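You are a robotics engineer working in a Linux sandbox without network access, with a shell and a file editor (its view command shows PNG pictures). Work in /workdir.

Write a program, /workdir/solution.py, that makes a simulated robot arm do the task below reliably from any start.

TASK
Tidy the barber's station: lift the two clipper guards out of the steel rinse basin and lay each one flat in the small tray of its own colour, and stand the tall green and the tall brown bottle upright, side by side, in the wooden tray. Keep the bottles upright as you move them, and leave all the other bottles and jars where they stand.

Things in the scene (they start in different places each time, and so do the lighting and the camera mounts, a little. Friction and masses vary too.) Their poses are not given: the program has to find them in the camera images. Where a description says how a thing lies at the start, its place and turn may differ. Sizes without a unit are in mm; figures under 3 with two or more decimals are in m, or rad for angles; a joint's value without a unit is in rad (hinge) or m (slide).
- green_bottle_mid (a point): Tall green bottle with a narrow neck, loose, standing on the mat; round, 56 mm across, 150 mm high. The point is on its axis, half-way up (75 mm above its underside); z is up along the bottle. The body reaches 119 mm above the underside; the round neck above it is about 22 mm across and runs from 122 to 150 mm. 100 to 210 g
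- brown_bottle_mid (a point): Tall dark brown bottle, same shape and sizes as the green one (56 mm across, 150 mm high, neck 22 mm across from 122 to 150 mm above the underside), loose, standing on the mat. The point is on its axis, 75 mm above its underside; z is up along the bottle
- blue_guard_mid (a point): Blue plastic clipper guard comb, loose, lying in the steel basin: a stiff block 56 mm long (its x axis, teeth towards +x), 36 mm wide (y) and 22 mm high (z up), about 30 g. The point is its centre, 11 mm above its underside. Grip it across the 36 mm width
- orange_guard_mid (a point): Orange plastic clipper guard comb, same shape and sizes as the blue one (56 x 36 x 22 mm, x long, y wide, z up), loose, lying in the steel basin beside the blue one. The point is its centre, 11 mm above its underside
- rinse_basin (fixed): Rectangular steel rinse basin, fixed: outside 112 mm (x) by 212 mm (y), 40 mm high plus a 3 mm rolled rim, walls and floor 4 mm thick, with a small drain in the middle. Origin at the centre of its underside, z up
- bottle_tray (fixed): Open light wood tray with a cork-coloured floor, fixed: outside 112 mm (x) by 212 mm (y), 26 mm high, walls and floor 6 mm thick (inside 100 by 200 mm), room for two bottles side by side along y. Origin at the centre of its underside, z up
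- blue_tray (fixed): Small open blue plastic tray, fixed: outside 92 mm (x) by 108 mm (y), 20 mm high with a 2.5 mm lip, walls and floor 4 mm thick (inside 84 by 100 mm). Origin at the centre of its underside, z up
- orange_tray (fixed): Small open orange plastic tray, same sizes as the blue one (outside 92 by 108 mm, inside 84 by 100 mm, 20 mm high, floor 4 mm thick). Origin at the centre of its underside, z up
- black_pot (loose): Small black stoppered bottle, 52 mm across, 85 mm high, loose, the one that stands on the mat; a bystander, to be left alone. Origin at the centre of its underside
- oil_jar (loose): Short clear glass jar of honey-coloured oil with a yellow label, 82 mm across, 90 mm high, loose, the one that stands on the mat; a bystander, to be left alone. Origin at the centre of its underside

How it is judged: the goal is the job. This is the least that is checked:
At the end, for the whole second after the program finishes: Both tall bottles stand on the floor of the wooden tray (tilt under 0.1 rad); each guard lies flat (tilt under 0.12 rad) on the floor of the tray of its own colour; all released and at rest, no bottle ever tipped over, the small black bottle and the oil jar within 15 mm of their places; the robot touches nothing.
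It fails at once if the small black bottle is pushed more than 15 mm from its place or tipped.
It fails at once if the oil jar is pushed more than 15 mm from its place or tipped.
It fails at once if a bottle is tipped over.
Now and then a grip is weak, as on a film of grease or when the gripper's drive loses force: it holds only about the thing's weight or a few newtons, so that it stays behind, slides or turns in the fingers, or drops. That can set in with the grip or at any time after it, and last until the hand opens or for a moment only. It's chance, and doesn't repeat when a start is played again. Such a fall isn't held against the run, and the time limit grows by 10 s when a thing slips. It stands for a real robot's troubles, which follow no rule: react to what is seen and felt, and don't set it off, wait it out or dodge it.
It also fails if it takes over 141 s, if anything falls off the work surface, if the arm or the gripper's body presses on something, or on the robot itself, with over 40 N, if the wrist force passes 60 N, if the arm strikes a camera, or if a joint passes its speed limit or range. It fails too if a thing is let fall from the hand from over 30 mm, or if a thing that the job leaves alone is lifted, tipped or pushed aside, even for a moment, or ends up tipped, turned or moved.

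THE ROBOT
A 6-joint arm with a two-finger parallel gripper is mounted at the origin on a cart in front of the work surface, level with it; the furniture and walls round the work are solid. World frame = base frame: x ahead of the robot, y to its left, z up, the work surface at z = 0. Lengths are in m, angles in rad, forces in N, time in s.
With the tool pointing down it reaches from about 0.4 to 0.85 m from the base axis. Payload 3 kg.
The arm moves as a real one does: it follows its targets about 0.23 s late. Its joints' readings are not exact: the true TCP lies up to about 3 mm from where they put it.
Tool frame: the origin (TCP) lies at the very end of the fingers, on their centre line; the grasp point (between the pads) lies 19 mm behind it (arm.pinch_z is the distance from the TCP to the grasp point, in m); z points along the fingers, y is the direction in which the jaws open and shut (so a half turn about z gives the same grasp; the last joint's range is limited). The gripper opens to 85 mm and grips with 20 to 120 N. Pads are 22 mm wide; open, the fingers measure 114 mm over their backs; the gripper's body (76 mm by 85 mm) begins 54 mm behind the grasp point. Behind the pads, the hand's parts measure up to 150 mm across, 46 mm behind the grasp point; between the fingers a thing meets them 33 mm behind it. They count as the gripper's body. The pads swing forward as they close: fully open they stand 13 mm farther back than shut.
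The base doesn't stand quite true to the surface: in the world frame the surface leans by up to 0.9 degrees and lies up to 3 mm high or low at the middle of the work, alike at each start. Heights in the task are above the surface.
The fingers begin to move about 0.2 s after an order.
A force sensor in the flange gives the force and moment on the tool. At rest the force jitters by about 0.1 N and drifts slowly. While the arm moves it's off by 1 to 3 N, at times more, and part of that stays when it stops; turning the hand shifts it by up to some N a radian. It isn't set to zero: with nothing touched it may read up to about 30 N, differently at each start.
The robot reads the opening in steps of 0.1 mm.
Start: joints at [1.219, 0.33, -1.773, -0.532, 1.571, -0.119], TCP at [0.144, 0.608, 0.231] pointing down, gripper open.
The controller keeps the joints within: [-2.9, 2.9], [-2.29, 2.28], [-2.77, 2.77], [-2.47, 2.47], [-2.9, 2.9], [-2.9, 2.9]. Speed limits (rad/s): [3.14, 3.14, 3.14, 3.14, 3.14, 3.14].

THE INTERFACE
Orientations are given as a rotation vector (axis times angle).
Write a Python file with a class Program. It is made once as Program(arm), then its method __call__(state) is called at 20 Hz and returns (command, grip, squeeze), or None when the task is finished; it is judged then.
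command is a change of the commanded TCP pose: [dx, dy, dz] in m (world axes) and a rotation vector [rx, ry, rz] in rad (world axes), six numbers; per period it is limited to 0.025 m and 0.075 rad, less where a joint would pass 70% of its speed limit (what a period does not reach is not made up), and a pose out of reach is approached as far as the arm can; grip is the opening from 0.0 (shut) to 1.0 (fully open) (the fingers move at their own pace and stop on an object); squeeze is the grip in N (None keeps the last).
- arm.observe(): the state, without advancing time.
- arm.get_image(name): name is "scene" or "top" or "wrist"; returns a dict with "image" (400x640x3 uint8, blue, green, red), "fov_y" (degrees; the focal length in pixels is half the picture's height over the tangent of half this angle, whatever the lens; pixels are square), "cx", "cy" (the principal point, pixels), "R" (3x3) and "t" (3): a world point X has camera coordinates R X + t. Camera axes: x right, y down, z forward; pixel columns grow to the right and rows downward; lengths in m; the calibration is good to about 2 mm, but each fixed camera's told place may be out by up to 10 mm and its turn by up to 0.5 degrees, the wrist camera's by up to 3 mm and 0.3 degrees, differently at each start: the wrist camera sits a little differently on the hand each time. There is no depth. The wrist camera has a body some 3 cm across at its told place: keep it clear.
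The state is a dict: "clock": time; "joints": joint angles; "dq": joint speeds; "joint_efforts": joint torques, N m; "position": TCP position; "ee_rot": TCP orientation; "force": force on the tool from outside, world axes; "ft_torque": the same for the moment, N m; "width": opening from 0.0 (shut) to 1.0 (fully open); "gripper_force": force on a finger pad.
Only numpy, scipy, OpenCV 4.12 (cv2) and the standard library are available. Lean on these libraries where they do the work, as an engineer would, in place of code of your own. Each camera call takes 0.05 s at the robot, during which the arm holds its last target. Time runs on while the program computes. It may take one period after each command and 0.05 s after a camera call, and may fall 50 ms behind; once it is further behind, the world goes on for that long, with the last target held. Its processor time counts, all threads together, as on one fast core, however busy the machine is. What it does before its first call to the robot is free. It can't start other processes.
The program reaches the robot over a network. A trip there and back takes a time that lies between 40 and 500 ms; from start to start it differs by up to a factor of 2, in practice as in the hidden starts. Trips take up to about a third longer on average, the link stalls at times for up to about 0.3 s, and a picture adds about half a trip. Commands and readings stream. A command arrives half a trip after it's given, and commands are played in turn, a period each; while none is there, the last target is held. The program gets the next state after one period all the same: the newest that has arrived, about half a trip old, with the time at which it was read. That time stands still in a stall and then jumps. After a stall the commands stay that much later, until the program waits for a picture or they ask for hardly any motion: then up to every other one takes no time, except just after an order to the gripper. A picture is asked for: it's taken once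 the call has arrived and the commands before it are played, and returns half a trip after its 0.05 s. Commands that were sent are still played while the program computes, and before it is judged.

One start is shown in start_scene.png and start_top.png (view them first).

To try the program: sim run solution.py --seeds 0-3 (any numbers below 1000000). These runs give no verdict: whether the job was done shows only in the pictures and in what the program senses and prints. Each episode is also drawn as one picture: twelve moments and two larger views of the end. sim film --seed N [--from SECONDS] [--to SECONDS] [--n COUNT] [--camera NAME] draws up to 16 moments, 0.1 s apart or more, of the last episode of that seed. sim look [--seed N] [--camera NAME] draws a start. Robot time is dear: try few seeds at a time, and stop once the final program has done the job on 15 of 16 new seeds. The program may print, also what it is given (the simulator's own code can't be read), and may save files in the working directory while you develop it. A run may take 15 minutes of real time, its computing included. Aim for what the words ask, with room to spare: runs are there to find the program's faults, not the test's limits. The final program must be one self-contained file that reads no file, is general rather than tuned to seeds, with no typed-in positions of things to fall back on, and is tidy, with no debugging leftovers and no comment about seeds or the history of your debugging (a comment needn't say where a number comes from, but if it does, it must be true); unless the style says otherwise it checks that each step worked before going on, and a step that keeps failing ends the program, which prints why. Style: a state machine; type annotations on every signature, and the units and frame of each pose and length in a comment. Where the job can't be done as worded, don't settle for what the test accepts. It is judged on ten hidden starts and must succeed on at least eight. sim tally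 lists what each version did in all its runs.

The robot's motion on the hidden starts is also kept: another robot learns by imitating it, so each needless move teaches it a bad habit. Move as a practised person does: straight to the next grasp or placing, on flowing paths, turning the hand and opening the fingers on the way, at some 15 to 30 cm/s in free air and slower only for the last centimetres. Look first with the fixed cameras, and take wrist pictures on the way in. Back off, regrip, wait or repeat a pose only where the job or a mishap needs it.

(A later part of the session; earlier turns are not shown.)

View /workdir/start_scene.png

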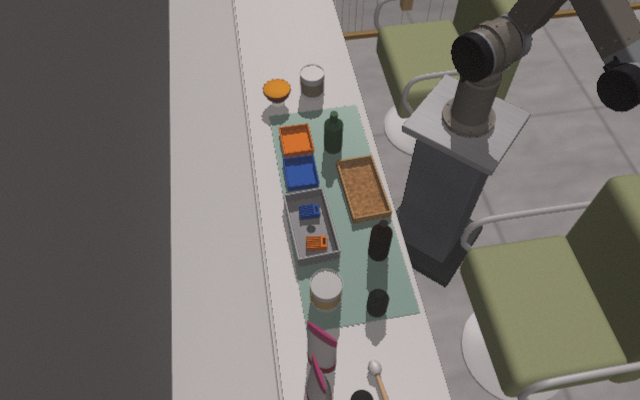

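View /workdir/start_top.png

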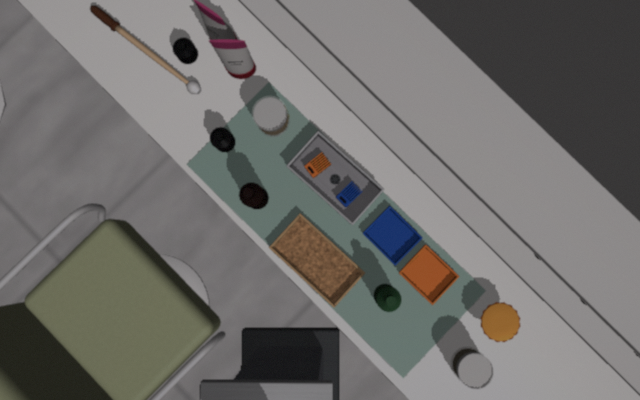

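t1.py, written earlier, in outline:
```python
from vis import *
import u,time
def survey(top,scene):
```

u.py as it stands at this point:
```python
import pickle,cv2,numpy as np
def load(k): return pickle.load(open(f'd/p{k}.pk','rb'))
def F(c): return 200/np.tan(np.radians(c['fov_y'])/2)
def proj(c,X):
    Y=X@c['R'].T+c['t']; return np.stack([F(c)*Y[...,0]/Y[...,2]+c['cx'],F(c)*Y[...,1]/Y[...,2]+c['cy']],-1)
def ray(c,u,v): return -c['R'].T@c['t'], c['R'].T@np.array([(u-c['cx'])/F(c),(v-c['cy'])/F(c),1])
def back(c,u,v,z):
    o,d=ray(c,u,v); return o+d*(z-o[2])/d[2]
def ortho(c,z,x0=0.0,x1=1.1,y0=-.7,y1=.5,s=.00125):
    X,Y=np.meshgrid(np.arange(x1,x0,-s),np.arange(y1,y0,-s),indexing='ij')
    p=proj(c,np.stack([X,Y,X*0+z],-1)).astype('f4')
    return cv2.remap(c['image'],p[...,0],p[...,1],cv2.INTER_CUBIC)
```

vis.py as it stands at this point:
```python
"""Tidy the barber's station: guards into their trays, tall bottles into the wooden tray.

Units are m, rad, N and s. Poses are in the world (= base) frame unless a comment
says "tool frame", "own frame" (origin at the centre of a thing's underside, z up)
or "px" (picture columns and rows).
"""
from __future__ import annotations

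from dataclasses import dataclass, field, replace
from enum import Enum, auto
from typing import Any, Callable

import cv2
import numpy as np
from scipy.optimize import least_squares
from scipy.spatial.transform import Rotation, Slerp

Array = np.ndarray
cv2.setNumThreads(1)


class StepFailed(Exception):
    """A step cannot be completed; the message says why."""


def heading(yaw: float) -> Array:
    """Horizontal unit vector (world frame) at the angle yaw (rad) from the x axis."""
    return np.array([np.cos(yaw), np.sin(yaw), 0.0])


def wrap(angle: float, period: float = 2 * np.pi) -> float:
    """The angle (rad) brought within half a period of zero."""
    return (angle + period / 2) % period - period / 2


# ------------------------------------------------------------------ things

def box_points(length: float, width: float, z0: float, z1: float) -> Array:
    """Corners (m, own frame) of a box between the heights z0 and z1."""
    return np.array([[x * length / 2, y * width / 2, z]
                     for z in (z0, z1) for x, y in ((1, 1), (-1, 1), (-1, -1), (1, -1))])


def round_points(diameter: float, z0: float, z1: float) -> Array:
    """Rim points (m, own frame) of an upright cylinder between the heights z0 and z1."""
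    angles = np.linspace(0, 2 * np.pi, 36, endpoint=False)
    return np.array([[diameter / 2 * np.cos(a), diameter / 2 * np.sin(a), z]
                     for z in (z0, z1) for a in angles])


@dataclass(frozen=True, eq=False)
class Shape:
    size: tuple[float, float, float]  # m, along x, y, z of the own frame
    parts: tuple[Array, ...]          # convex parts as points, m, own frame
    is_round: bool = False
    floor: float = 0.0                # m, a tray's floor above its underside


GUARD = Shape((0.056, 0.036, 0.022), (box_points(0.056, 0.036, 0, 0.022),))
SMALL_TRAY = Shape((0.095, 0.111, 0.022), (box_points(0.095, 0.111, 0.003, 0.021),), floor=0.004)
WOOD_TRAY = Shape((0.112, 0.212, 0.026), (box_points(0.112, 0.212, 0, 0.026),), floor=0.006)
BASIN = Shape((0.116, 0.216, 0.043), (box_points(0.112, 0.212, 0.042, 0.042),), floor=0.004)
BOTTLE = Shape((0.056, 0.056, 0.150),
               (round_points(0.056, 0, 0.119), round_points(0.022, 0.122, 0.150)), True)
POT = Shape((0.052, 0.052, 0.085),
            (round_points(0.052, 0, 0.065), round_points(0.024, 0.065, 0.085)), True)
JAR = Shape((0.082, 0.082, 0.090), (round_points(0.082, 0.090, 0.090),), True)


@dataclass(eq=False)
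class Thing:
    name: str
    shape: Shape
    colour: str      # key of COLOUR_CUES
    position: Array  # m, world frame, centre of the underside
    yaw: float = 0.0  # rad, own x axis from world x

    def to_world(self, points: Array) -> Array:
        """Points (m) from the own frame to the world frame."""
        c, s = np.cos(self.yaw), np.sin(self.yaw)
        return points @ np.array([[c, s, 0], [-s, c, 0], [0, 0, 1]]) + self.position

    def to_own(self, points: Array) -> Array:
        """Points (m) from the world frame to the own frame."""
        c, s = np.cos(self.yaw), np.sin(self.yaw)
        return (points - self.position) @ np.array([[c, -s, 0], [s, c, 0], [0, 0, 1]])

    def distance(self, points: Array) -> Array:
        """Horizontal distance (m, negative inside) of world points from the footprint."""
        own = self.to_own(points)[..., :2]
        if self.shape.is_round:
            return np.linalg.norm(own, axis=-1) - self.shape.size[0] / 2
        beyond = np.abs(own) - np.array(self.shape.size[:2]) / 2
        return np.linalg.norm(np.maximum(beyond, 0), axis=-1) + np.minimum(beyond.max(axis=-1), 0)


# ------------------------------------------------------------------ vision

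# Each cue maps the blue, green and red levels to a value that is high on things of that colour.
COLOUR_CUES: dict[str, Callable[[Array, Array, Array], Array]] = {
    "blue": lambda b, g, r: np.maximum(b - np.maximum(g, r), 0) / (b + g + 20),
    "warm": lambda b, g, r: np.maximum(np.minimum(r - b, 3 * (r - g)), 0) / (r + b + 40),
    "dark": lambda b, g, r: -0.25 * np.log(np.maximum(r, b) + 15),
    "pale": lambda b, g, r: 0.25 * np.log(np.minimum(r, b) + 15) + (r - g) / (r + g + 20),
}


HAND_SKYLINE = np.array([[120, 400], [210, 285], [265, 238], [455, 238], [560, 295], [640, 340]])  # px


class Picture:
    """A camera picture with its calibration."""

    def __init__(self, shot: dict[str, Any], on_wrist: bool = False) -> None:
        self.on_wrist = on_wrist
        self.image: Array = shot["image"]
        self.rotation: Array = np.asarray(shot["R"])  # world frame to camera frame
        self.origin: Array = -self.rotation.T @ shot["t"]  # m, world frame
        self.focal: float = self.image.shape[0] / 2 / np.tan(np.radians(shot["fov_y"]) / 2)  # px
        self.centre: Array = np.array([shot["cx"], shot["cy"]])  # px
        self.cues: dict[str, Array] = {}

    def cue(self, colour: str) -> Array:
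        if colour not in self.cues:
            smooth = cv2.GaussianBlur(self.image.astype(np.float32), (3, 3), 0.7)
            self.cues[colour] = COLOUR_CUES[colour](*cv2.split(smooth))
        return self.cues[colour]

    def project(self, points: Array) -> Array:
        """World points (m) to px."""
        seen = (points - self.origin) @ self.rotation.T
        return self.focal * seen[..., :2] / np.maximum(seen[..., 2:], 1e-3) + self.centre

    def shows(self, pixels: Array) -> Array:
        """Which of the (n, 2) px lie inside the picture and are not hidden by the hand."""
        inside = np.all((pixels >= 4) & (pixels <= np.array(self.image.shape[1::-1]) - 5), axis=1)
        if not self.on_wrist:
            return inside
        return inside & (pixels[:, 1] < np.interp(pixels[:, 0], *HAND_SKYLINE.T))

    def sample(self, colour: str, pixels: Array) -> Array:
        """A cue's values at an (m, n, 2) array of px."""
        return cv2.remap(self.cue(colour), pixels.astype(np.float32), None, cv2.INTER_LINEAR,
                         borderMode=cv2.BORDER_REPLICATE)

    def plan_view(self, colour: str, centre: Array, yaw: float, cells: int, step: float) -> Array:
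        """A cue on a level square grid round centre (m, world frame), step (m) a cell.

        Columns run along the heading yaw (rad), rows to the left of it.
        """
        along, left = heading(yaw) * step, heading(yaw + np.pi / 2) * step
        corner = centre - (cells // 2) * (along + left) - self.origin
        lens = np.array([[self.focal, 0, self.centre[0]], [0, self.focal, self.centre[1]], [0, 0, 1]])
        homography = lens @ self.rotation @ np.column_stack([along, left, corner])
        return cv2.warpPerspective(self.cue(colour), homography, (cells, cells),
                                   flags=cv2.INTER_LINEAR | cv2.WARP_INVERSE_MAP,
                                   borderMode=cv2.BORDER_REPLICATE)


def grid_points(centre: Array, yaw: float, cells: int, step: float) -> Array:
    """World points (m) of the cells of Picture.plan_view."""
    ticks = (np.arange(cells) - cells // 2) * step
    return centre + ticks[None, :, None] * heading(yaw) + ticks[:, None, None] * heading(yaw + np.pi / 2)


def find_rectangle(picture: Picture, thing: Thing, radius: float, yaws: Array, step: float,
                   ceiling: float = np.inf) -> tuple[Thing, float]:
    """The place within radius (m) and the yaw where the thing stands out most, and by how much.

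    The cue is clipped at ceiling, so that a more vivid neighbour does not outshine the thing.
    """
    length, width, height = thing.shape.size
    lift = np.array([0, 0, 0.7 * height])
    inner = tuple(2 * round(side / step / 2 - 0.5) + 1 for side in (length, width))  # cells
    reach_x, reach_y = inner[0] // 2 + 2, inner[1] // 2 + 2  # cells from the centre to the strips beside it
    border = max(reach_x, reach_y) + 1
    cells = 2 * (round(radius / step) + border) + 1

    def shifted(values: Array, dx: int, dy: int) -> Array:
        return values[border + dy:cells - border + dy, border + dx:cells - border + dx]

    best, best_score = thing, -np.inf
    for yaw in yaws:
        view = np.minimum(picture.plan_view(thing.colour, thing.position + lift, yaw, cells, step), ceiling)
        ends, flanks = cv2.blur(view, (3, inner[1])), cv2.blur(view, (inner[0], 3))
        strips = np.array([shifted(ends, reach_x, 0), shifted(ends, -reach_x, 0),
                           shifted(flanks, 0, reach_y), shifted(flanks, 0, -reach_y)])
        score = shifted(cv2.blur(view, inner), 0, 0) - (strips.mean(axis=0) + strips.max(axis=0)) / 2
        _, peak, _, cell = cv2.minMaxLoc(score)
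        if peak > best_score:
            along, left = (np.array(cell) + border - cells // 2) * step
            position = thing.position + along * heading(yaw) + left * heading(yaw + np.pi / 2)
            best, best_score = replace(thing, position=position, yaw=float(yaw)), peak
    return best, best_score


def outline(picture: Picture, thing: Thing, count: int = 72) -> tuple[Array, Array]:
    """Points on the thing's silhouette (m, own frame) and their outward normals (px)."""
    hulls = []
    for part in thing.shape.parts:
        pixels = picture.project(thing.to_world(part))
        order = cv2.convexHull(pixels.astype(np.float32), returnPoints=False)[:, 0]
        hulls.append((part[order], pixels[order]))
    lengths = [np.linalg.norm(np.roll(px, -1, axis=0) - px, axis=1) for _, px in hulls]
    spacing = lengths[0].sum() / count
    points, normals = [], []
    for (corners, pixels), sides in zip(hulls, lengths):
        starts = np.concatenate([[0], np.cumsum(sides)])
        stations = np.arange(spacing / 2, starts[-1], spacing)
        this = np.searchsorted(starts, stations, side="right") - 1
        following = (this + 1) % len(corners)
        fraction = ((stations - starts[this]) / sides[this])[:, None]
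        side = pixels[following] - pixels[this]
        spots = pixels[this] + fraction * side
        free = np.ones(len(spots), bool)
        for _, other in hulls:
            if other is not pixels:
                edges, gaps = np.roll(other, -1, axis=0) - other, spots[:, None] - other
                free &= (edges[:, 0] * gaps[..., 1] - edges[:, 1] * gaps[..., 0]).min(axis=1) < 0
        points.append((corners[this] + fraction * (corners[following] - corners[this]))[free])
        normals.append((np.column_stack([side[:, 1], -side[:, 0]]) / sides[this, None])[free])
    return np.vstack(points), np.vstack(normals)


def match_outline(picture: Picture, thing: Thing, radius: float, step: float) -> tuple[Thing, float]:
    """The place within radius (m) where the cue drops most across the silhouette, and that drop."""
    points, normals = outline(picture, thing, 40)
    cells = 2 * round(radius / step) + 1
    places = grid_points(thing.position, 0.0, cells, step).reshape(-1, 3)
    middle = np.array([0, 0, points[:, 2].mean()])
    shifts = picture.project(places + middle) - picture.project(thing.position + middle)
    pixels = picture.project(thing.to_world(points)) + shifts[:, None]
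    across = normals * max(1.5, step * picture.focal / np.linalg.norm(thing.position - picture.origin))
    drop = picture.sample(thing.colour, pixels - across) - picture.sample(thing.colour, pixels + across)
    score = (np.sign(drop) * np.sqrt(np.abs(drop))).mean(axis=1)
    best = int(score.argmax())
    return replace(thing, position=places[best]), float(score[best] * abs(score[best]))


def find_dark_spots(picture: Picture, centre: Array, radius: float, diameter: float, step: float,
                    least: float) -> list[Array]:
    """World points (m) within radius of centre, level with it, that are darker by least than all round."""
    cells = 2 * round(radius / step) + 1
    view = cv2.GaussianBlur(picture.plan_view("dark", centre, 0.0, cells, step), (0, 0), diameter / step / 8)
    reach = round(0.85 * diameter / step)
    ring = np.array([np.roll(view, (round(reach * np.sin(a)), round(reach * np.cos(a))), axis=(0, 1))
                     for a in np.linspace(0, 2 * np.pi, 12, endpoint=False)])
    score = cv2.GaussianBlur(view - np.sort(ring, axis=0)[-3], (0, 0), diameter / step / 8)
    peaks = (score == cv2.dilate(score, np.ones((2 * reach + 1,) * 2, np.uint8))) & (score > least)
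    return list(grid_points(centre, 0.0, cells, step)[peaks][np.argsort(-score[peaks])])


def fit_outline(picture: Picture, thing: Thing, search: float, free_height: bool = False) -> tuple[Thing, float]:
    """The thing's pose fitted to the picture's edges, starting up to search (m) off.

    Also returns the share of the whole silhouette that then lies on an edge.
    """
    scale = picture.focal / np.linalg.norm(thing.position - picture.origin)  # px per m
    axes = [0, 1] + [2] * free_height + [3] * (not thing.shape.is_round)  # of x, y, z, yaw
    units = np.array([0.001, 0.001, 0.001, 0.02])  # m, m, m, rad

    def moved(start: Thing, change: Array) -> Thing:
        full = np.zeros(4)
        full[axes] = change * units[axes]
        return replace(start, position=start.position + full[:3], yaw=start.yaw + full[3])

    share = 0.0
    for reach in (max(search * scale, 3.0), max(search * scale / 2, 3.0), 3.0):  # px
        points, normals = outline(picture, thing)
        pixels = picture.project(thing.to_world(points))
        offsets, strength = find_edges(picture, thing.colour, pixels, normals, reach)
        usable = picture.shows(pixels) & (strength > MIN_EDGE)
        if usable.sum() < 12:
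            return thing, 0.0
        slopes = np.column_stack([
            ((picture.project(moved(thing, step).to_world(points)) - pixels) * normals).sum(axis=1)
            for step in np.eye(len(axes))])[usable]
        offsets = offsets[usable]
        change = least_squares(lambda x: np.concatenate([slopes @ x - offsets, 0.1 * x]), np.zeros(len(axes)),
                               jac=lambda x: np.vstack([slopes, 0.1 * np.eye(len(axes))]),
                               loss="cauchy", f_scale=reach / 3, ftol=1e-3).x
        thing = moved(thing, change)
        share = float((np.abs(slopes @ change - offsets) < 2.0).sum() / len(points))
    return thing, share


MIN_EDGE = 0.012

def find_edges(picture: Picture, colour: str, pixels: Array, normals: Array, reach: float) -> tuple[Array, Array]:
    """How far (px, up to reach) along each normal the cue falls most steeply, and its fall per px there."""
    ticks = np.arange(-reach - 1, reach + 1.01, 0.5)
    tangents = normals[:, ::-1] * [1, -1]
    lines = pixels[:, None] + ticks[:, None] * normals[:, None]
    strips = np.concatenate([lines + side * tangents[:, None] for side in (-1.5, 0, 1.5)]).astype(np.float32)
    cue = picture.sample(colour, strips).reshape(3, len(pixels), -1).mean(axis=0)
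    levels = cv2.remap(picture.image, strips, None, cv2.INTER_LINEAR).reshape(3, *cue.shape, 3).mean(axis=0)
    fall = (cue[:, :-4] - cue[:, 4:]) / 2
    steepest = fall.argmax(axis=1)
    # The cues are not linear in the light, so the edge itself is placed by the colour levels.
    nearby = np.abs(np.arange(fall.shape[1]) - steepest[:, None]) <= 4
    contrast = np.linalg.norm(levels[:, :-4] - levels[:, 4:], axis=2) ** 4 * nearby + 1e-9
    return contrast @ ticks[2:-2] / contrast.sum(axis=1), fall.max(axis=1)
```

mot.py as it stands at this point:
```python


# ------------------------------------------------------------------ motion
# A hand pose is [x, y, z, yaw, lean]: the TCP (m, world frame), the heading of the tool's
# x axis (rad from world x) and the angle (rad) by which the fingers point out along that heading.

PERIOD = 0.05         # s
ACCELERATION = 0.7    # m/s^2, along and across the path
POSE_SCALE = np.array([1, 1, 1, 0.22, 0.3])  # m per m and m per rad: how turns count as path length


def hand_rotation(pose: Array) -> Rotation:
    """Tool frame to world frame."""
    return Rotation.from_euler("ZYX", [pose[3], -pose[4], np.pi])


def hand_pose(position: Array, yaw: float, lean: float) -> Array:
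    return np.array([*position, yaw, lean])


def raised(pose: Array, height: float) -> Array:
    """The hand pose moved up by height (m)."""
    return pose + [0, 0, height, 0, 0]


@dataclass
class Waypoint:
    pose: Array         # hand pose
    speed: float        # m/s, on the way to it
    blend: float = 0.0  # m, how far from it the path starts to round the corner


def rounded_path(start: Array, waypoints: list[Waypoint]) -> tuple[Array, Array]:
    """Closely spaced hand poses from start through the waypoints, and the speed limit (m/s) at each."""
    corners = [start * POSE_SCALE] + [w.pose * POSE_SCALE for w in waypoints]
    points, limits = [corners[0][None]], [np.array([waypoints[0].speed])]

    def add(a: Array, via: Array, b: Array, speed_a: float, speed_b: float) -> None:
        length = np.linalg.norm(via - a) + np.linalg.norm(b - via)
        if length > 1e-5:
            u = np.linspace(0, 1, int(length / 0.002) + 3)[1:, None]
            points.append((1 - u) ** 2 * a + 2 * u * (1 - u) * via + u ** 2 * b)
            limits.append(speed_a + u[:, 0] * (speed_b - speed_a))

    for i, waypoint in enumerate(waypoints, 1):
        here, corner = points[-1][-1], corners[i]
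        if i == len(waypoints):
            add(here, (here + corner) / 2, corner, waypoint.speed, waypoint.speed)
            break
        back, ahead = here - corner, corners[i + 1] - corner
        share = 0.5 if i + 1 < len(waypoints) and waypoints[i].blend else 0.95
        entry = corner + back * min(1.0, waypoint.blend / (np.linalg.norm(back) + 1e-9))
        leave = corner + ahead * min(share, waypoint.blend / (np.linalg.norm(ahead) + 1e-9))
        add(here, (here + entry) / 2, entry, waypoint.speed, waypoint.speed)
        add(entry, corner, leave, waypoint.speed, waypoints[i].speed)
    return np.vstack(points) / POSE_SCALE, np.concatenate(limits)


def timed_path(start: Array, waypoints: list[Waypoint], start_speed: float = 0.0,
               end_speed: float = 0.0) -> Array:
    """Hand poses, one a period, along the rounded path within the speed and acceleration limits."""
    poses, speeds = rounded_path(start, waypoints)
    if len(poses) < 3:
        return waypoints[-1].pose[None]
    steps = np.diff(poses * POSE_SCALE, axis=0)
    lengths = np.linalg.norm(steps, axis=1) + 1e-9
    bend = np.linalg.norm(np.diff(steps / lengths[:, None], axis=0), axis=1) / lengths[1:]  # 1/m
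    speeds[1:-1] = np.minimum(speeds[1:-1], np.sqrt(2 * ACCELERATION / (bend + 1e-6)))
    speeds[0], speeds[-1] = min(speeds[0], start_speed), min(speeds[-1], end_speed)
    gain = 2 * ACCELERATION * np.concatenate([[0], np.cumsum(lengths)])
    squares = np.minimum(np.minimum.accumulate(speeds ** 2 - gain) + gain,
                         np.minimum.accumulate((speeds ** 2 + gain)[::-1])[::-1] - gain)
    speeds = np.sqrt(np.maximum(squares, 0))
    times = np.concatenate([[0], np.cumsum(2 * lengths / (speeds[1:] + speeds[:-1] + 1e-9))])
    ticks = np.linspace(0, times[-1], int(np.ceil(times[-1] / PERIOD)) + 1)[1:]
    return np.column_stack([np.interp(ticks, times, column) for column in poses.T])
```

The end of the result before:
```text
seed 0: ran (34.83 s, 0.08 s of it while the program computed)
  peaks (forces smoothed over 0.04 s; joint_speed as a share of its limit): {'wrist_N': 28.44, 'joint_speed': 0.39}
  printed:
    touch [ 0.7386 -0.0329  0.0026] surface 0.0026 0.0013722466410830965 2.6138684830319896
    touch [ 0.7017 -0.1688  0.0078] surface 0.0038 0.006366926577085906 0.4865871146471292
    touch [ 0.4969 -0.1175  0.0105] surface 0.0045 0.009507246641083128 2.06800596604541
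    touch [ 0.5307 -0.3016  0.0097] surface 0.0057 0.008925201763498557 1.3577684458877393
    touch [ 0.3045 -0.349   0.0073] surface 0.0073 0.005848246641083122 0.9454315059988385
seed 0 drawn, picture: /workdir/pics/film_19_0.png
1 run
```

```bash
cd /workdir; python3 -c "
import numpy as np
D=np.array([[.501,-.163,4.8],[.291,-.369,7.5],[.437,-.414,7.2],[.7386,-.033,2.6],[.7017,-.169,3.8],[.497,-.1175,4.5],[.5307,-.3016,5.7],[.3045,-.349,7.3]])
A=np.c_[np.ones(8),D[:,:2]];c=np.linalg.lstsq(A,D[:,2])[0];print(c,A@c-D[:,2])
import pickle
from scipy.optimize import least_squares
from scipy.spatial.transform import Rotation as R
log=pickle.load(open('d/e0.pk','rb'))[0][::5]+pickle.load(open('d/e1.pk','rb'))[0][::5]
Q=np.array([l[0]['joints'] for l in log]);P=np.array([l[0]['position'] for l in log]);print(Q.min(0),Q.max(0))
def Rs(q):
    r1=R.from_euler('z',q[0]);r2=r1*R.from_euler('y',q[1]);r3=r2*R.from_euler('y',-q[2]);r4=r3*R.from_euler('y',q[3]);return r1,r2,r3,r4
A=[];
for q,l in zip(Q,log):
    r=Rs(q);z=R.from_rotvec(l[0]['ee_rot']).apply([0,0,1])
    A.append(np.c_[[0,0,1],r[0].apply([0,1,0]),r[1].apply([0,0,1]),r[2].apply([0,0,1]),r[3].apply([0,0,1]),z])
A=np.vstack(A);c=np.linalg.lstsq(A,P.ravel());print(c[0],c[1],c[3])
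"
```

```text
[ 6.11050298 -5.1506264  -7.89426839] [ 0.01680491  0.02465574 -0.07209364 -0.03323882  0.0304398  -0.0217818
  0.0579769  -0.00276309]
[-1.06081749  0.00724349 -2.48838904 -1.68090099  1.49337505 -0.98242077] [ 1.21913469  0.99504276 -1.40082225 -0.50981675  1.60563869  0.37054629]
[0.27552 0.07419 0.3619  0.31484 0.23202 0.2269 ] [1.5392385e-29] [31.79167132 21.82161419 17.43561551  4.63334039  3.35819141  0.60067296]
```

```bash
cd /workdir; python3 - <<'E'
s=open('vis.py').read()
s=s.replace("from dataclasses import dataclass, field, replace","from collections import deque\nfrom dataclasses import dataclass, replace").replace("Any, Callable","Any, Callable, Generator").replace("Rotation, Slerp","Rotation")
a=s.index("GUARD = Shape"); b=s.index("@dataclass(eq=False)\nclass Thing")
s=s[:a]+'''GUARD = Shape((0.056, 0.036, 0.022), (box_points(0.056, 0.036, 0, 0.021),))
SMALL_TRAY = Shape((0.095, 0.111, 0.023), (box_points(0.093, 0.109, 0, 0.022),), floor=0.004)
WOOD_TRAY = Shape((0.112, 0.212, 0.026), (box_points(0.112, 0.212, 0, 0.026),), floor=0.006)
BASIN = Shape((0.118, 0.218, 0.043), (box_points(0.104, 0.203, 0.042, 0.042),), floor=0.004)  # inner rim
DRAIN = Shape((0.025, 0.025, 0.005), (round_points(0.025, 0.005, 0.005),), True)
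BOTTLE = Shape((0.056, 0.056, 0.150),
               (np.vstack([round_points(0.056, 0, 0.100), round_points(0.026, 0.119, 0.119)]),
                round_points(0.022, 0.122, 0.150)), True)
POT = Shape((0.052, 0.052, 0.085), (round_points(0.052, 0, 0.060), round_points(0.024, 0.065, 0.085)), True)
JAR = Shape((0.082, 0.082, 0.090), (round_points(0.082, 0.090, 0.090),), True)  # the lid


def on_surface(point: Array, height: float = 0.0) -> Array:
    """The world point (m) at that x and y and at height (m) above the work surface.

    The plane is the base's lean to the surface, calibrated by touching it with the fingers.
    """
    return np.array([point[0], point[1], 0.0061 - 0.0052 * point[0] - 0.0079 * point[1] + height])


'''+s[b:]
open('vis.py','w').write(s)
E
cat > sta.py <<'E'


# ------------------------------------------------------------------ the station

@dataclass
class Station:
    """Everything found on the work surface."""
    wood_tray: Thing
    basin: Thing
    small_trays: list[Thing]  # in the order of the guards
    guards: list[Thing]
    bottles: list[Thing]
    bystanders: list[Thing]

    @property
    def fixtures(self) -> list[Thing]:
        return [self.wood_tray, self.basin, *self.small_trays]

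    @property
    def things(self) -> list[Thing]:
        return [*self.fixtures, *self.guards, *self.bottles, *self.bystanders]

    @property
    def outward(self) -> float:
        """Heading (rad) across the counter, from the robot towards the wall behind it."""
        across = sum(np.exp(2j * fixture.yaw) for fixture in self.fixtures)
        bearing = np.arctan2(self.wood_tray.position[1], self.wood_tray.position[0])
        return bearing + wrap(np.angle(across) / 2 - bearing, np.pi)

    def rows(self) -> tuple[float, float]:
        """Distances (m) along the outward heading of the front and the back row of fixtures."""
        distances = [fixture.position @ heading(self.outward) for fixture in self.fixtures]
        return min(distances), max(distances)

    def resting_place(self, point: Array) -> Array:
        """The world point (m) on the surface, or on a fixture's floor, under or over point."""
        floors = [fixture.shape.floor for fixture in self.fixtures if fixture.distance(point) < 0]
        return on_surface(point, max(floors, default=0.0))


def require(found: tuple[Thing, float], least: float) -> Thing:
    thing, score = found
    if score < least:
        raise StepFailed(f"the {thing.name} is not to be seen")
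    return thing


def survey(top: Picture, scene: Picture) -> Station:
    """Find everything in the two fixed cameras' pictures."""
    def locate(thing: Thing, radius: float, yaws: Array, step: float, ceiling: float = np.inf) -> Thing:
        found = require(find_rectangle(top, thing, radius, yaws, step, ceiling), MIN_CONTRAST)
        return fit_outline(top, found, 0.008)[0]

    middle = on_surface(top.origin - top.rotation[2] * top.origin[2] / top.rotation[2, 2])
    any_yaw = np.radians(np.arange(0, 180, 10))
    wood = locate(Thing("wooden tray", WOOD_TRAY, "warm", middle), 0.45, any_yaw, 0.006, ceiling=0.22)
    like_wood = wood.yaw + np.radians([-8, -4, 0, 4, 8])
    blue_tray = locate(Thing("blue tray", SMALL_TRAY, "blue", wood.position), 0.45, like_wood, 0.004)
    orange_tray = locate(Thing("orange tray", SMALL_TRAY, "warm", blue_tray.position), 0.2, like_wood, 0.004)
    blue = locate(Thing("blue guard", GUARD, "blue", wood.position), 0.3, any_yaw, 0.004)
    orange = locate(Thing("orange guard", GUARD, "warm", blue.position), 0.15, any_yaw, 0.004)
    between = (blue.position + orange.position) / 2
    drain = require(match_outline(top, Thing("drain", DRAIN, "dark", between), 0.03, 0.002), MIN_CONTRAST / 3)
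    basin = Thing("basin", BASIN, "dark", drain.position, wood.yaw)

    # The two cameras' calibrations disagree by this much (m, world frame).
    offset = match_outline(scene, blue_tray, 0.042, 0.003)[0].position - blue_tray.position

    def match_in_both(thing: Thing, radius: float) -> tuple[Thing, float]:
        thing, from_top = match_outline(top, thing, radius, 0.003)
        _, from_side = match_outline(scene, replace(thing, position=thing.position + offset), 0.012, 0.003)
        return thing, (from_top + from_side) / 2

    bottles, pots = [], []
    for spot in find_dark_spots(top, wood.position + [0, 0, 0.07], 0.45, BOTTLE.size[0], 0.006, 0.08)[:6]:
        bottle, tall = match_in_both(Thing("bottle", BOTTLE, "dark", on_surface(spot)), 0.018)
        pot, short = match_in_both(Thing("small bottle", POT, "dark", on_surface(spot)), 0.018)
        if max(tall, short) > MIN_CONTRAST:
            bottles.append((tall - short, bottle))
            pots.append(pot)
    ranked = np.argsort([-lead for lead, _ in bottles])
    if len(ranked) < 2:
        raise StepFailed("two tall bottles are not to be seen")
    bystanders = [pots[i] for i in ranked[2:]]

    station = Station(wood, basin, [blue_tray, orange_tray], [blue, orange],
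                      [bottles[i][1] for i in ranked[:2]], bystanders)
    for row in (wood, basin):  # the jar stands beyond an end of one of these
        for side in (-1, 1):
            start = Thing("jar", JAR, "pale", row.to_world(np.array([0, side * 0.22, 0])) + offset)
            jar, contrast = match_outline(scene, start, 0.084, 0.006)
            if contrast > MIN_CONTRAST * 0.7:
                bystanders.append(replace(jar, position=jar.position - offset))
    for thing in station.things:
        thing.position = on_surface(thing.position + offset / 3)
    for guard in station.guards:
        guard.position = station.resting_place(guard.position)
    return station
E
sed -i 's/^MIN_EDGE = 0.012/MIN_EDGE = 0.012\nMIN_CONTRAST = 0.06/' vis.py
cat > prog.py <<'E'


# The hand as upright cylinders: the centre of each one's underside (m, tool frame) and its radius (m).
HAND_PARTS = np.array([
    [0, 0.032, 0, 0.014], [0, -0.032, 0, 0.014],          # fingers
    [0, 0.040, -0.04, 0.022], [0, -0.040, -0.04, 0.022],  # their links
    [0, 0.050, -0.06, 0.025], [0, -0.050, -0.06, 0.025],  # knuckles
    [0, 0, -0.055, 0.045],                                # body
    [0.08, -0.021, -0.125, 0.025],                        # camera
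])
SIDE_MARGIN = 0.018  # m, kept beside things that the hand does not pass over


def route(start: Array, end: Array, parts: Array, obstacles: list[Thing], margin: float,
          station: Station) -> list[Array]:
    """Hand poses from start to end, raised and bent aside no more than clearing the obstacles needs.

    parts are as HAND_PARTS; they pass margin (m) above whatever they come near.
    """
    chord = end - start
    aside = np.array([-chord[1], chord[0], 0, 0, 0]) / (np.hypot(*chord[:2]) + 1e-9)
    vias = np.array([start + 0.5 * chord] + [start + share * chord + bend * aside for share in (0.35, 0.65)
                                             for bend in (-0.09, -0.06, -0.03, 0.03, 0.06, 0.09)])
    front, back = station.rows()
    depths = vias[:, :3] @ heading(station.outward)
    vias = vias[((depths > front) & (depths < back)) | (np.arange(len(vias)) == 0)]
    u = np.linspace(0, 1, 12)[:, None]
    poses = np.concatenate([start + u * (vias[:, None] - start), vias[:, None] + u * (end - vias[:, None])], axis=1)
    rotations = hand_rotation(poses.reshape(-1, 5)).as_matrix().reshape(*poses.shape[:2], 3, 3)
    arms = np.einsum("vsij,pj->vspi", rotations, parts[:, :3])  # m, world axes, from the TCP to each part
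    needed = np.zeros(poses.shape[:2])  # m, lowest TCP height at each pose
    for thing in obstacles:
        near = thing.distance(poses[:, :, None, :3] + arms) < parts[:, 3] + SIDE_MARGIN
        above = thing.position[2] + thing.shape.size[2] + margin - arms[..., 2]
        needed = np.maximum(needed, (above * near).max(axis=2))
    levels = (needed * (needed > poses[..., 2])).max(axis=1)
    lengths = np.linalg.norm(vias[:, :2] - start[:2], axis=1) + np.linalg.norm(end[:2] - vias[:, :2], axis=1)
    best = int(np.argmin(lengths + np.maximum(levels - start[2], 0) + np.maximum(levels - end[2], 0)))
    corners = [start, vias[best], end] if best else [start, end]
    return [raised(corner, max(levels[best] - corner[2], 0)) for corner in corners]


# ------------------------------------------------------------------ the task

FULL_OPENING = 0.085   # m
OPENING = 0.051        # m, round a guard or a bottle's neck; the fingers' backs still fit the basin
FINGER = 0.0145        # m, thickness of a finger
SQUEEZE = 25.0         # N
TRAVEL_SPEED = 0.28    # m/s
CARRY_SPEED = 0.22     # m/s
NEAR_SPEED = 0.15      # m/s, going down or up between things
FINE_SPEED = 0.05      # m/s, for the last centimetre
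SET_DOWN_GAP = 0.001   # m, under a thing as the fingers open
BUMP_FORCE = 7.0       # N, a sudden change of this size is a contact
GUARD_LEAN = 0.13      # rad, keeps the wrist camera off the wall
WALL_TURN = 1.0        # rad from outward, does the same for the upright hand
SLOT_OFFSET = 0.044    # m, of each bottle from the middle of the wooden tray
MAX_TRIES = 4          # per thing


@dataclass(frozen=True)
class Grasp:
    width: float   # m, between the pads
    height: float  # m, of the TCP above the thing's underside
    depth: float   # m, how far the fingers reach down past its top
    look: float    # m, of the TCP above the grasp pose for the picture on the way in
    hover: float   # m, above the grasp pose, from where the hand goes straight down


GUARD_GRASP = Grasp(width=0.036, height=0.006, depth=0.016, look=0.105, hover=0.05)
NECK_GRASP = Grasp(width=0.022, height=0.126, depth=0.024, look=0.055, hover=0.035)


@dataclass(eq=False)
class Job:
    thing: Thing
    tray: Thing
    grasp: Grasp
    slot: Array  # m, the tray's own frame: where the thing's underside goes
    tries: int = 0


class State(Enum):
    SURVEY = auto()
    APPROACH = auto()
    REACH = auto()
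    GRIP = auto()
    CARRY = auto()
    SET_DOWN = auto()
    RELEASE = auto()
    RECOVER = auto()
    CHECK = auto()
    DONE = auto()


class Mishap(Exception):
    """Something went wrong that another try may mend."""


Motion = Generator[Array, None, None]   # yields a hand pose each period
Step = Generator[Array, None, State]    # likewise, and returns the state to go to


class Program:
    """A state machine; each state's method yields the hand pose for each period."""

    def __init__(self, arm: Any) -> None:
        self.arm = arm
        self.reading: dict[str, Any] = arm.observe()
        self.rotation = Rotation.from_rotvec(self.reading["ee_rot"])  # commanded, tool to world frame
        x_axis = self.rotation.apply([1, 0, 0])
        self.pose = hand_pose(self.reading["position"], np.arctan2(x_axis[1], x_axis[0]), 0.0)  # commanded
        self.opening = FULL_OPENING  # m, commanded
        self.forces: deque[Array] = deque(maxlen=12)  # N, world axes, the latest readings
        self.jobs: list[Job] = []
        self.holding = False
        self.aligned = False  # whether the survey has been shifted to agree with the wrist camera
        self.steps = self.run()

    def __call__(self, state: dict[str, Any]) -> tuple[Array, float, float] | None:
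        self.reading = state
        self.forces.append(np.asarray(state["force"]))
        pose = next(self.steps, None)
        if pose is None:
            return None
        rotation = hand_rotation(pose)
        command = np.concatenate([pose[:3] - self.pose[:3], (rotation * self.rotation.inv()).as_rotvec()])
        self.pose, self.rotation = pose, rotation
        return command, self.opening / FULL_OPENING, SQUEEZE

    def run(self) -> Motion:
        state = State.SURVEY
        while state is not State.DONE:
            try:
                state = yield from getattr(self, state.name.lower())()
            except Mishap as mishap:
                print(f"{self.reading['clock']:.1f} s, {self.job.thing.name}: {mishap}")
                state = State.RECOVER
            except StepFailed as failure:
                print(f"Stopped in {state.name}: {failure}")
                return

    # -------------------------------------------------------------- senses

    @property
    def job(self) -> Job:
        return self.jobs[0]

    @property
    def width(self) -> float:
        """The measured opening (m)."""
        return self.reading["width"] * FULL_OPENING

    def picture(self, camera: str) -> Picture:
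        return Picture(self.arm.get_image(camera), on_wrist=camera == "wrist")

    def bumped(self) -> bool:
        """Whether the wrist force has just jumped; its slow drift does not count."""
        earlier = np.median(list(self.forces)[:6], axis=0)
        return bool(np.linalg.norm(self.forces[-1] - earlier) > BUMP_FORCE)

    def check_hold(self) -> None:
        if self.holding and self.width < self.job.grasp.width - 0.006:
            raise Mishap("it slipped out of the fingers")

    def refine(self, thing: Thing, view: Picture, radius: float) -> bool:
        """Update a thing's pose, up to radius (m) off, from a wrist picture; False if it does not show there."""
        if view.shows(view.project(thing.to_world(outline(view, thing)[0]))).mean() < 0.6:
            return False
        rough, _ = match_outline(view, thing, radius, 0.003)
        fitted, share = fit_outline(view, rough, 0.006)
        if share < 0.5:
            return False
        thing.position, thing.yaw = fitted.position, fitted.yaw
        return True

    # -------------------------------------------------------------- moves

    def follow(self, poses: Array) -> Motion:
        for pose in poses:
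            self.check_hold()
            if self.bumped():
                raise Mishap("the hand bumped into something")
            yield pose

    def wait_until(self, done: Callable[[], bool], patience: float) -> Generator[Array, None, bool]:
        """Hold the pose until done, for patience (s) at most; returns whether it was done."""
        for _ in range(round(patience / PERIOD)):
            if done():
                return True
            yield self.pose
        return done()

    def arrived(self, tolerance: float) -> bool:
        return bool(np.linalg.norm(self.reading["position"] - self.pose[:3]) < tolerance)

    def travel(self, end: Array, rise: float, over: float, speed: float) -> Array:
        """Timed hand poses that rise by rise (m) or more, cross over and come down to over (m) above end."""
        job = self.job
        parts, obstacles, margin, blend = HAND_PARTS, self.station.things, 0.018, 0.045
        if self.holding:
            load = [0, 0, job.grasp.height, np.hypot(*job.thing.shape.size[:2]) / 2]
            if job.thing.shape.is_round:
                load[3] = job.thing.shape.size[0] / 2
            parts = np.vstack([parts, load])
            obstacles = [thing for thing in obstacles if thing is not job.thing]
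            margin, blend = job.grasp.depth, 0.028  # clears them even if the load slides to the fingertips
        lead_in = 0.012 if self.holding else 0.03
        corners = route(raised(self.pose, rise), raised(end, over + lead_in), parts, obstacles, margin, self.station)
        turn_start = corners[0][2] - self.pose[2] > 0.002
        waypoints = [Waypoint(corners[0], speed, min(blend, 0.55 * (corners[0][2] - self.pose[2])))] * bool(turn_start)
        waypoints += [Waypoint(via, speed, 0.06) for via in corners[1:-1]]
        waypoints += [Waypoint(corners[-1], speed, blend), Waypoint(raised(end, over), NEAR_SPEED)]
        return timed_path(self.pose, waypoints, end_speed=NEAR_SPEED)

    def grasp_pose(self) -> Array:
        """The hand pose in which the current job's thing is gripped."""
        thing, station = self.job.thing, self.station
        position = thing.position + [0, 0, self.job.grasp.height]
        if thing.shape is BOTTLE:
            by_wall = max(item.position @ heading(station.outward) for item in (thing, self.job.tray))
            turn = WALL_TURN if by_wall > np.mean(station.rows()) else 0.0
            return hand_pose(position, station.outward + turn, 0.0)
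        yaw = station.outward + wrap(thing.yaw - station.outward, np.pi)
        return hand_pose(position + self.room_in_basin(thing), yaw, GUARD_LEAN)

    def room_in_basin(self, guard: Thing) -> Array:
        """The sideways shift (m, world axes) that shares a finger's room between a guard and the basin's wall."""
        basin = self.station.basin
        if basin.distance(guard.position) > 0:
            return np.zeros(3)
        play = (OPENING - GUARD_GRASP.width) / 2
        for side in (-1, 1):
            back = np.array([[x, side * (OPENING / 2 + FINGER), 0] for x in (-0.013, 0.013)])
            room = -basin.distance(guard.to_world(back)).max() - 0.007  # less the wall and rim
            if room < play:
                return -side * min((play - room) / 2, play - 0.002) * heading(guard.yaw + np.pi / 2)
        return np.zeros(3)

    def place_pose(self) -> Array:
        """The hand pose in which the held thing is just above its place in the tray."""
        job = self.job
        place = on_surface(job.tray.to_world(job.slot), job.tray.shape.floor)
        yaw = self.pose[3]
        if not job.thing.shape.is_round:
            yaw += wrap(job.tray.yaw - yaw, np.pi)
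        return hand_pose(place + [0, 0, self.held_height + SET_DOWN_GAP], yaw, self.pose[4])

    # -------------------------------------------------------------- states

    def survey(self) -> Step:
        """Look with the fixed cameras and order the jobs, guards first: the wrist link sweeps low over the trays."""
        self.station = station = survey(self.picture("top"), self.picture("scene"))
        guards = [Job(guard, tray, GUARD_GRASP, np.zeros(3))
                  for guard, tray in zip(station.guards, station.small_trays)]
        guards.sort(key=lambda job: np.linalg.norm(job.thing.position - self.pose[:3]))
        tray = station.wood_tray
        bottles = [Job(bottle, tray, NECK_GRASP, np.array([0, side * SLOT_OFFSET, 0])) for side, bottle in
                   zip((-1, 1), sorted(station.bottles, key=lambda bottle: tray.to_own(bottle.position)[1]))]
        bottles.sort(key=lambda job: np.linalg.norm(job.thing.position - guards[-1].tray.position))
        self.jobs = guards + bottles
        self.opening = OPENING
        yield self.pose
        return State.APPROACH

    def approach(self) -> Step:
        """Go to above the thing and fix its pose with a wrist picture on the way down."""
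        job = self.job
        job.tries += 1
        rise = 0.0 if self.pose[2] > 0.2 else 0.03
        yield from self.follow(self.travel(self.grasp_pose(), rise, job.grasp.look, TRAVEL_SPEED))
        self.view = self.picture("wrist")
        expected = job.thing.position
        if not self.refine(job.thing, self.view, 0.012 if self.aligned else 0.03):
            raise Mishap("it is not where it was expected")
        if not self.aligned:
            self.aligned = True
            for thing in self.station.things:
                if thing is not job.thing:
                    thing.position = thing.position + job.thing.position - expected
        return State.REACH

    def reach(self) -> Step:
        """Lower the open fingers round the thing."""
        goal = self.grasp_pose()
        yield from self.follow(timed_path(self.pose, [
            Waypoint(raised(goal, self.job.grasp.hover), NEAR_SPEED, 0.02),
            Waypoint(raised(goal, 0.01), NEAR_SPEED), Waypoint(goal, FINE_SPEED)], start_speed=NEAR_SPEED))
        yield from self.wait_until(lambda: self.arrived(0.005) or self.bumped(), 1.5)
        if self.bumped() or not self.arrived(0.005):
            raise Mishap("the fingers did not get down round it")
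        return State.GRIP

    def grip(self) -> Step:
        """Close the fingers and check that they hold the thing firmly."""
        job = self.job
        self.opening = 0.0
        yield self.pose
        self.refine(job.tray, self.view, 0.009)
        firm = yield from self.wait_until(lambda: self.reading["gripper_force"] > 0.6 * SQUEEZE
                                          and self.width < job.grasp.width + 0.004, 1.5)
        if not firm or self.width < job.grasp.width - 0.004:
            raise Mishap(f"no firm grip ({1000 * self.width:.0f} mm, {self.reading['gripper_force']:.0f} N)")
        self.holding = True
        self.held_height = self.pose[2] - self.station.resting_place(job.thing.position)[2]
        self.forces.extend([self.forces[-1]] * 12)
        return State.CARRY

    def carry(self) -> Step:
        """Lift the thing just clear of what is in the way and bring it over its place."""
        self.dbg('g')
        yield from self.follow(self.travel(self.place_pose(), 0.035, 0.025, CARRY_SPEED))
        self.dbg('p')
        return State.SET_DOWN

    def set_down(self) -> Step:
        goal = self.place_pose()
        yield from self.follow(timed_path(self.pose, [Waypoint(goal, FINE_SPEED)], start_speed=NEAR_SPEED))
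        yield from self.wait_until(lambda: self.arrived(0.003), 1.5)
        self.check_hold()
        return State.RELEASE

    def release(self) -> Step:
        job = self.job
        self.holding, self.opening = False, OPENING
        if not (yield from self.wait_until(lambda: self.width > job.grasp.width + 0.004, 2.0)):
            raise StepFailed("the fingers do not open")
        job.thing.position, job.thing.yaw = self.station.resting_place(self.pose[:3]), self.pose[3]
        self.forces.extend([self.forces[-1]] * 12)
        self.jobs.pop(0)
        return State.APPROACH if self.jobs else State.CHECK

    def recover(self) -> Step:
        yield from self.wait_until(lambda: False, 1.0)
        self.dbg('r')
        raise StepFailed("recover")

    def check(self) -> Step:
        yield from timed_path(self.pose, [Waypoint(raised(self.pose, 0.06), NEAR_SPEED)])
        yield from self.wait_until(lambda: self.arrived(0.005), 1.0)
        self.dbg('end')
        return State.DONE
E
sed -i 's/return Rotation.from_euler("ZYX", \[pose\[3\], -pose\[4\], np.pi\])/return Rotation.from_euler("ZYX", np.stack([pose[..., 3], -pose[..., 4], np.pi + 0 * pose[..., 3]], axis=-1))/' mot.py
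cat > dbg.py <<'E'

import pickle,os,time
_P=Program
class Arm:
    def __init__(s,arm,o): s.a=arm; s.o=o; s.pinch_z=arm.pinch_z
    def observe(s): return s.a.observe()
    def get_image(s,n):
        im=s.a.get_image(n); s.o.pics.append((n,s.o.cur,im,s.o.reading,s.o.pose)); return im
class Program(_P):
    def __init__(s,arm):
        s.log=[];s.pics=[];s.cur='';s.ev=[]
        k=len([f for f in os.listdir('d') if f.startswith('r')]); s.fn=f'd/r{k}.pk'; open(s.fn,'w').close(); print(s.fn)
        for st in State:
            n=st.name.lower()
            if hasattr(s,n): setattr(s,n,s.wrapst(n,getattr(s,n)))
        super().__init__(Arm(arm,s))
    def wrapst(s,n,f):
        def g():
            s.cur=n; s.ev.append((n,s.reading['clock'],[(t.name,t.position.copy(),t.yaw) for t in s.station.things] if hasattr(s,'station') else None))
            return (yield from f())
        return g
    def refine(s,t,v,r):
        p=t.position; ok=super().refine(t,v,r); print(f'  {s.reading["clock"]:.1f} refine',t.name,ok,((t.position-p)*1e3).round(1)); return ok
    def dbg(s,tag):
        s.arm.get_image('wrist')
        if tag in('end','r'): s.arm.get_image('top'); s.arm.get_image('scene')
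    def __call__(s,st):
        r=super().__call__(st); s.log.append((s.cur,st,s.pose,s.opening))
        if r is None: pickle.dump((s.log,s.pics,s.ev),open(s.fn,'wb'))
        return r
E
cat vis.py sta.py mot.py prog.py > sol.py; cat > t6.py <<'E'
from sol import *
from t1 import draw
import u,time,glob
ims=[]
for k in range(16):
    d=u.load(k); top,sc=Picture(d['top']),Picture(d['scene']); t0=time.process_time()
    S=survey(top,sc); dt=time.process_time()-t0
    print(k,round(dt,2),round(np.degrees(S.outward)),np.round(S.rows(),3),[b.name for b in S.bystanders],[(S.basin.to_own(g.position)[:2]*1e3).round() for g in S.guards],[round(g.position@heading(-np.pi/4),3) for g in S.guards+S.small_trays])
    im=top.image.copy()
    for t in S.things: draw(im,top,t,1,(0,255,255) if t.name=='bottle' else (0,0,255))
    ims.append(im[40:400,160:560])
cv2.imwrite('a.png',np.vstack([np.hstack(ims[i:i+4]) for i in range(0,16,4)]))
E
python3 t6.py
```

View /workdir/a.png

```text
0 0.45 -46 [0.427 0.599] ['small bottle', 'jar', 'jar', 'jar', 'jar'] [array([-13., -47.]), array([-1., 50.])] [np.float64(0.611), np.float64(0.599), np.float64(0.599), np.float64(0.599)]
1 0.46 -44 [0.432 0.602] ['small bottle', 'small bottle', 'jar', 'jar'] [array([-3., 48.]), array([  6., -51.])] [np.float64(0.595), np.float64(0.585), np.float64(0.591), np.float64(0.601)]
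2 0.42 -48 [0.42  0.574] ['small bottle', 'small bottle', 'jar', 'jar', 'jar'] [array([-1., 46.]), array([ 12., -50.])] [np.float64(0.585), np.float64(0.579), np.float64(0.57), np.float64(0.583)]
3 0.46 -46 [0.419 0.582] ['small bottle', 'small bottle', 'jar', 'jar', 'jar', 'jar'] [array([ -2., -55.]), array([-12.,  51.])] [np.float64(0.584), np.float64(0.588), np.float64(0.583), np.float64(0.585)]
4 0.44 -45 [0.41 0.57] ['small bottle', 'jar', 'jar'] [array([-13., -51.]), array([ 1., 50.])] [np.float64(0.586), np.float64(0.57), np.float64(0.565), np.float64(0.571)]
5 0.42 -47 [0.436 0.612] ['small bottle', 'small bottle', 'jar', 'jar', 'jar'] [array([-7., 52.]), array([  4., -55.])] [np.float64(0.448), np.float64(0.44), np.float64(0.605), np.float64(0.613)]
6 0.4 -45 [0.445 0.603] ['small bottle', 'small bottle', 'jar', 'jar'] [array([  8., -45.]), array([ 4., 56.])] [np.float64(0.434), np.float64(0.442), np.float64(0.603), np.float64(0.587)]
7 0.43 -46 [0.436 0.603] ['small bottle', 'small bottle', 'jar'] [array([-3., 49.]), array([ 11., -52.])] [np.float64(0.607), np.float64(0.596), np.float64(0.597), np.float64(0.605)]
8 0.46 -45 [0.435 0.59 ] ['small bottle', 'small bottle', 'jar', 'jar'] [array([  8., -48.]), array([ 6., 51.])] [np.float64(0.426), np.float64(0.427), np.float64(0.583), np.float64(0.59)]
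9 0.45 -46 [0.454 0.621] ['small bottle', 'small bottle', 'jar', 'jar', 'jar', 'jar'] [array([-11.,  48.]), array([ -0., -54.])] [np.float64(0.47), np.float64(0.463), np.float64(0.623), np.float64(0.619)]
10 0.44 -47 [0.405 0.571] ['small bottle', 'jar', 'jar', 'jar'] [array([ 3., 51.]), array([ -6., -49.])] [np.float64(0.569), np.float64(0.581), np.float64(0.573), np.float64(0.575)]
11 0.44 -45 [0.444 0.615] ['small bottle', 'small bottle', 'jar', 'jar'] [array([  5., -52.]), array([ 1., 52.])] [np.float64(0.438), np.float64(0.441), np.float64(0.597), np.float64(0.604)]
12 0.25 -46 [0.389 0.557] ['small bottle', 'jar', 'jar'] [array([-12., -56.]), array([-7., 47.])] [np.float64(0.574), np.float64(0.568), np.float64(0.542), np.float64(0.558)]
13 0.21 -45 [0.395 0.568] ['small bottle', 'jar', 'jar', 'jar'] [array([-10., -56.]), array([-7., 56.])] [np.float64(0.579), np.float64(0.578), np.float64(0.557), np.float64(0.553)]
14 0.23 -46 [0.405 0.573] ['small bottle', 'small bottle', 'jar', 'jar'] [array([ -7., -54.]), array([ 7., 54.])] [np.float64(0.415), np.float64(0.399), np.float64(0.568), np.float64(0.573)]
15 0.24 -46 [0.41  0.573] ['small bottle', 'small bottle', 'jar', 'jar', 'jar'] [array([-3., 52.]), array([-11., -49.])] [np.float64(0.416), np.float64(0.422), np.float64(0.573), np.float64(0.561)]
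```

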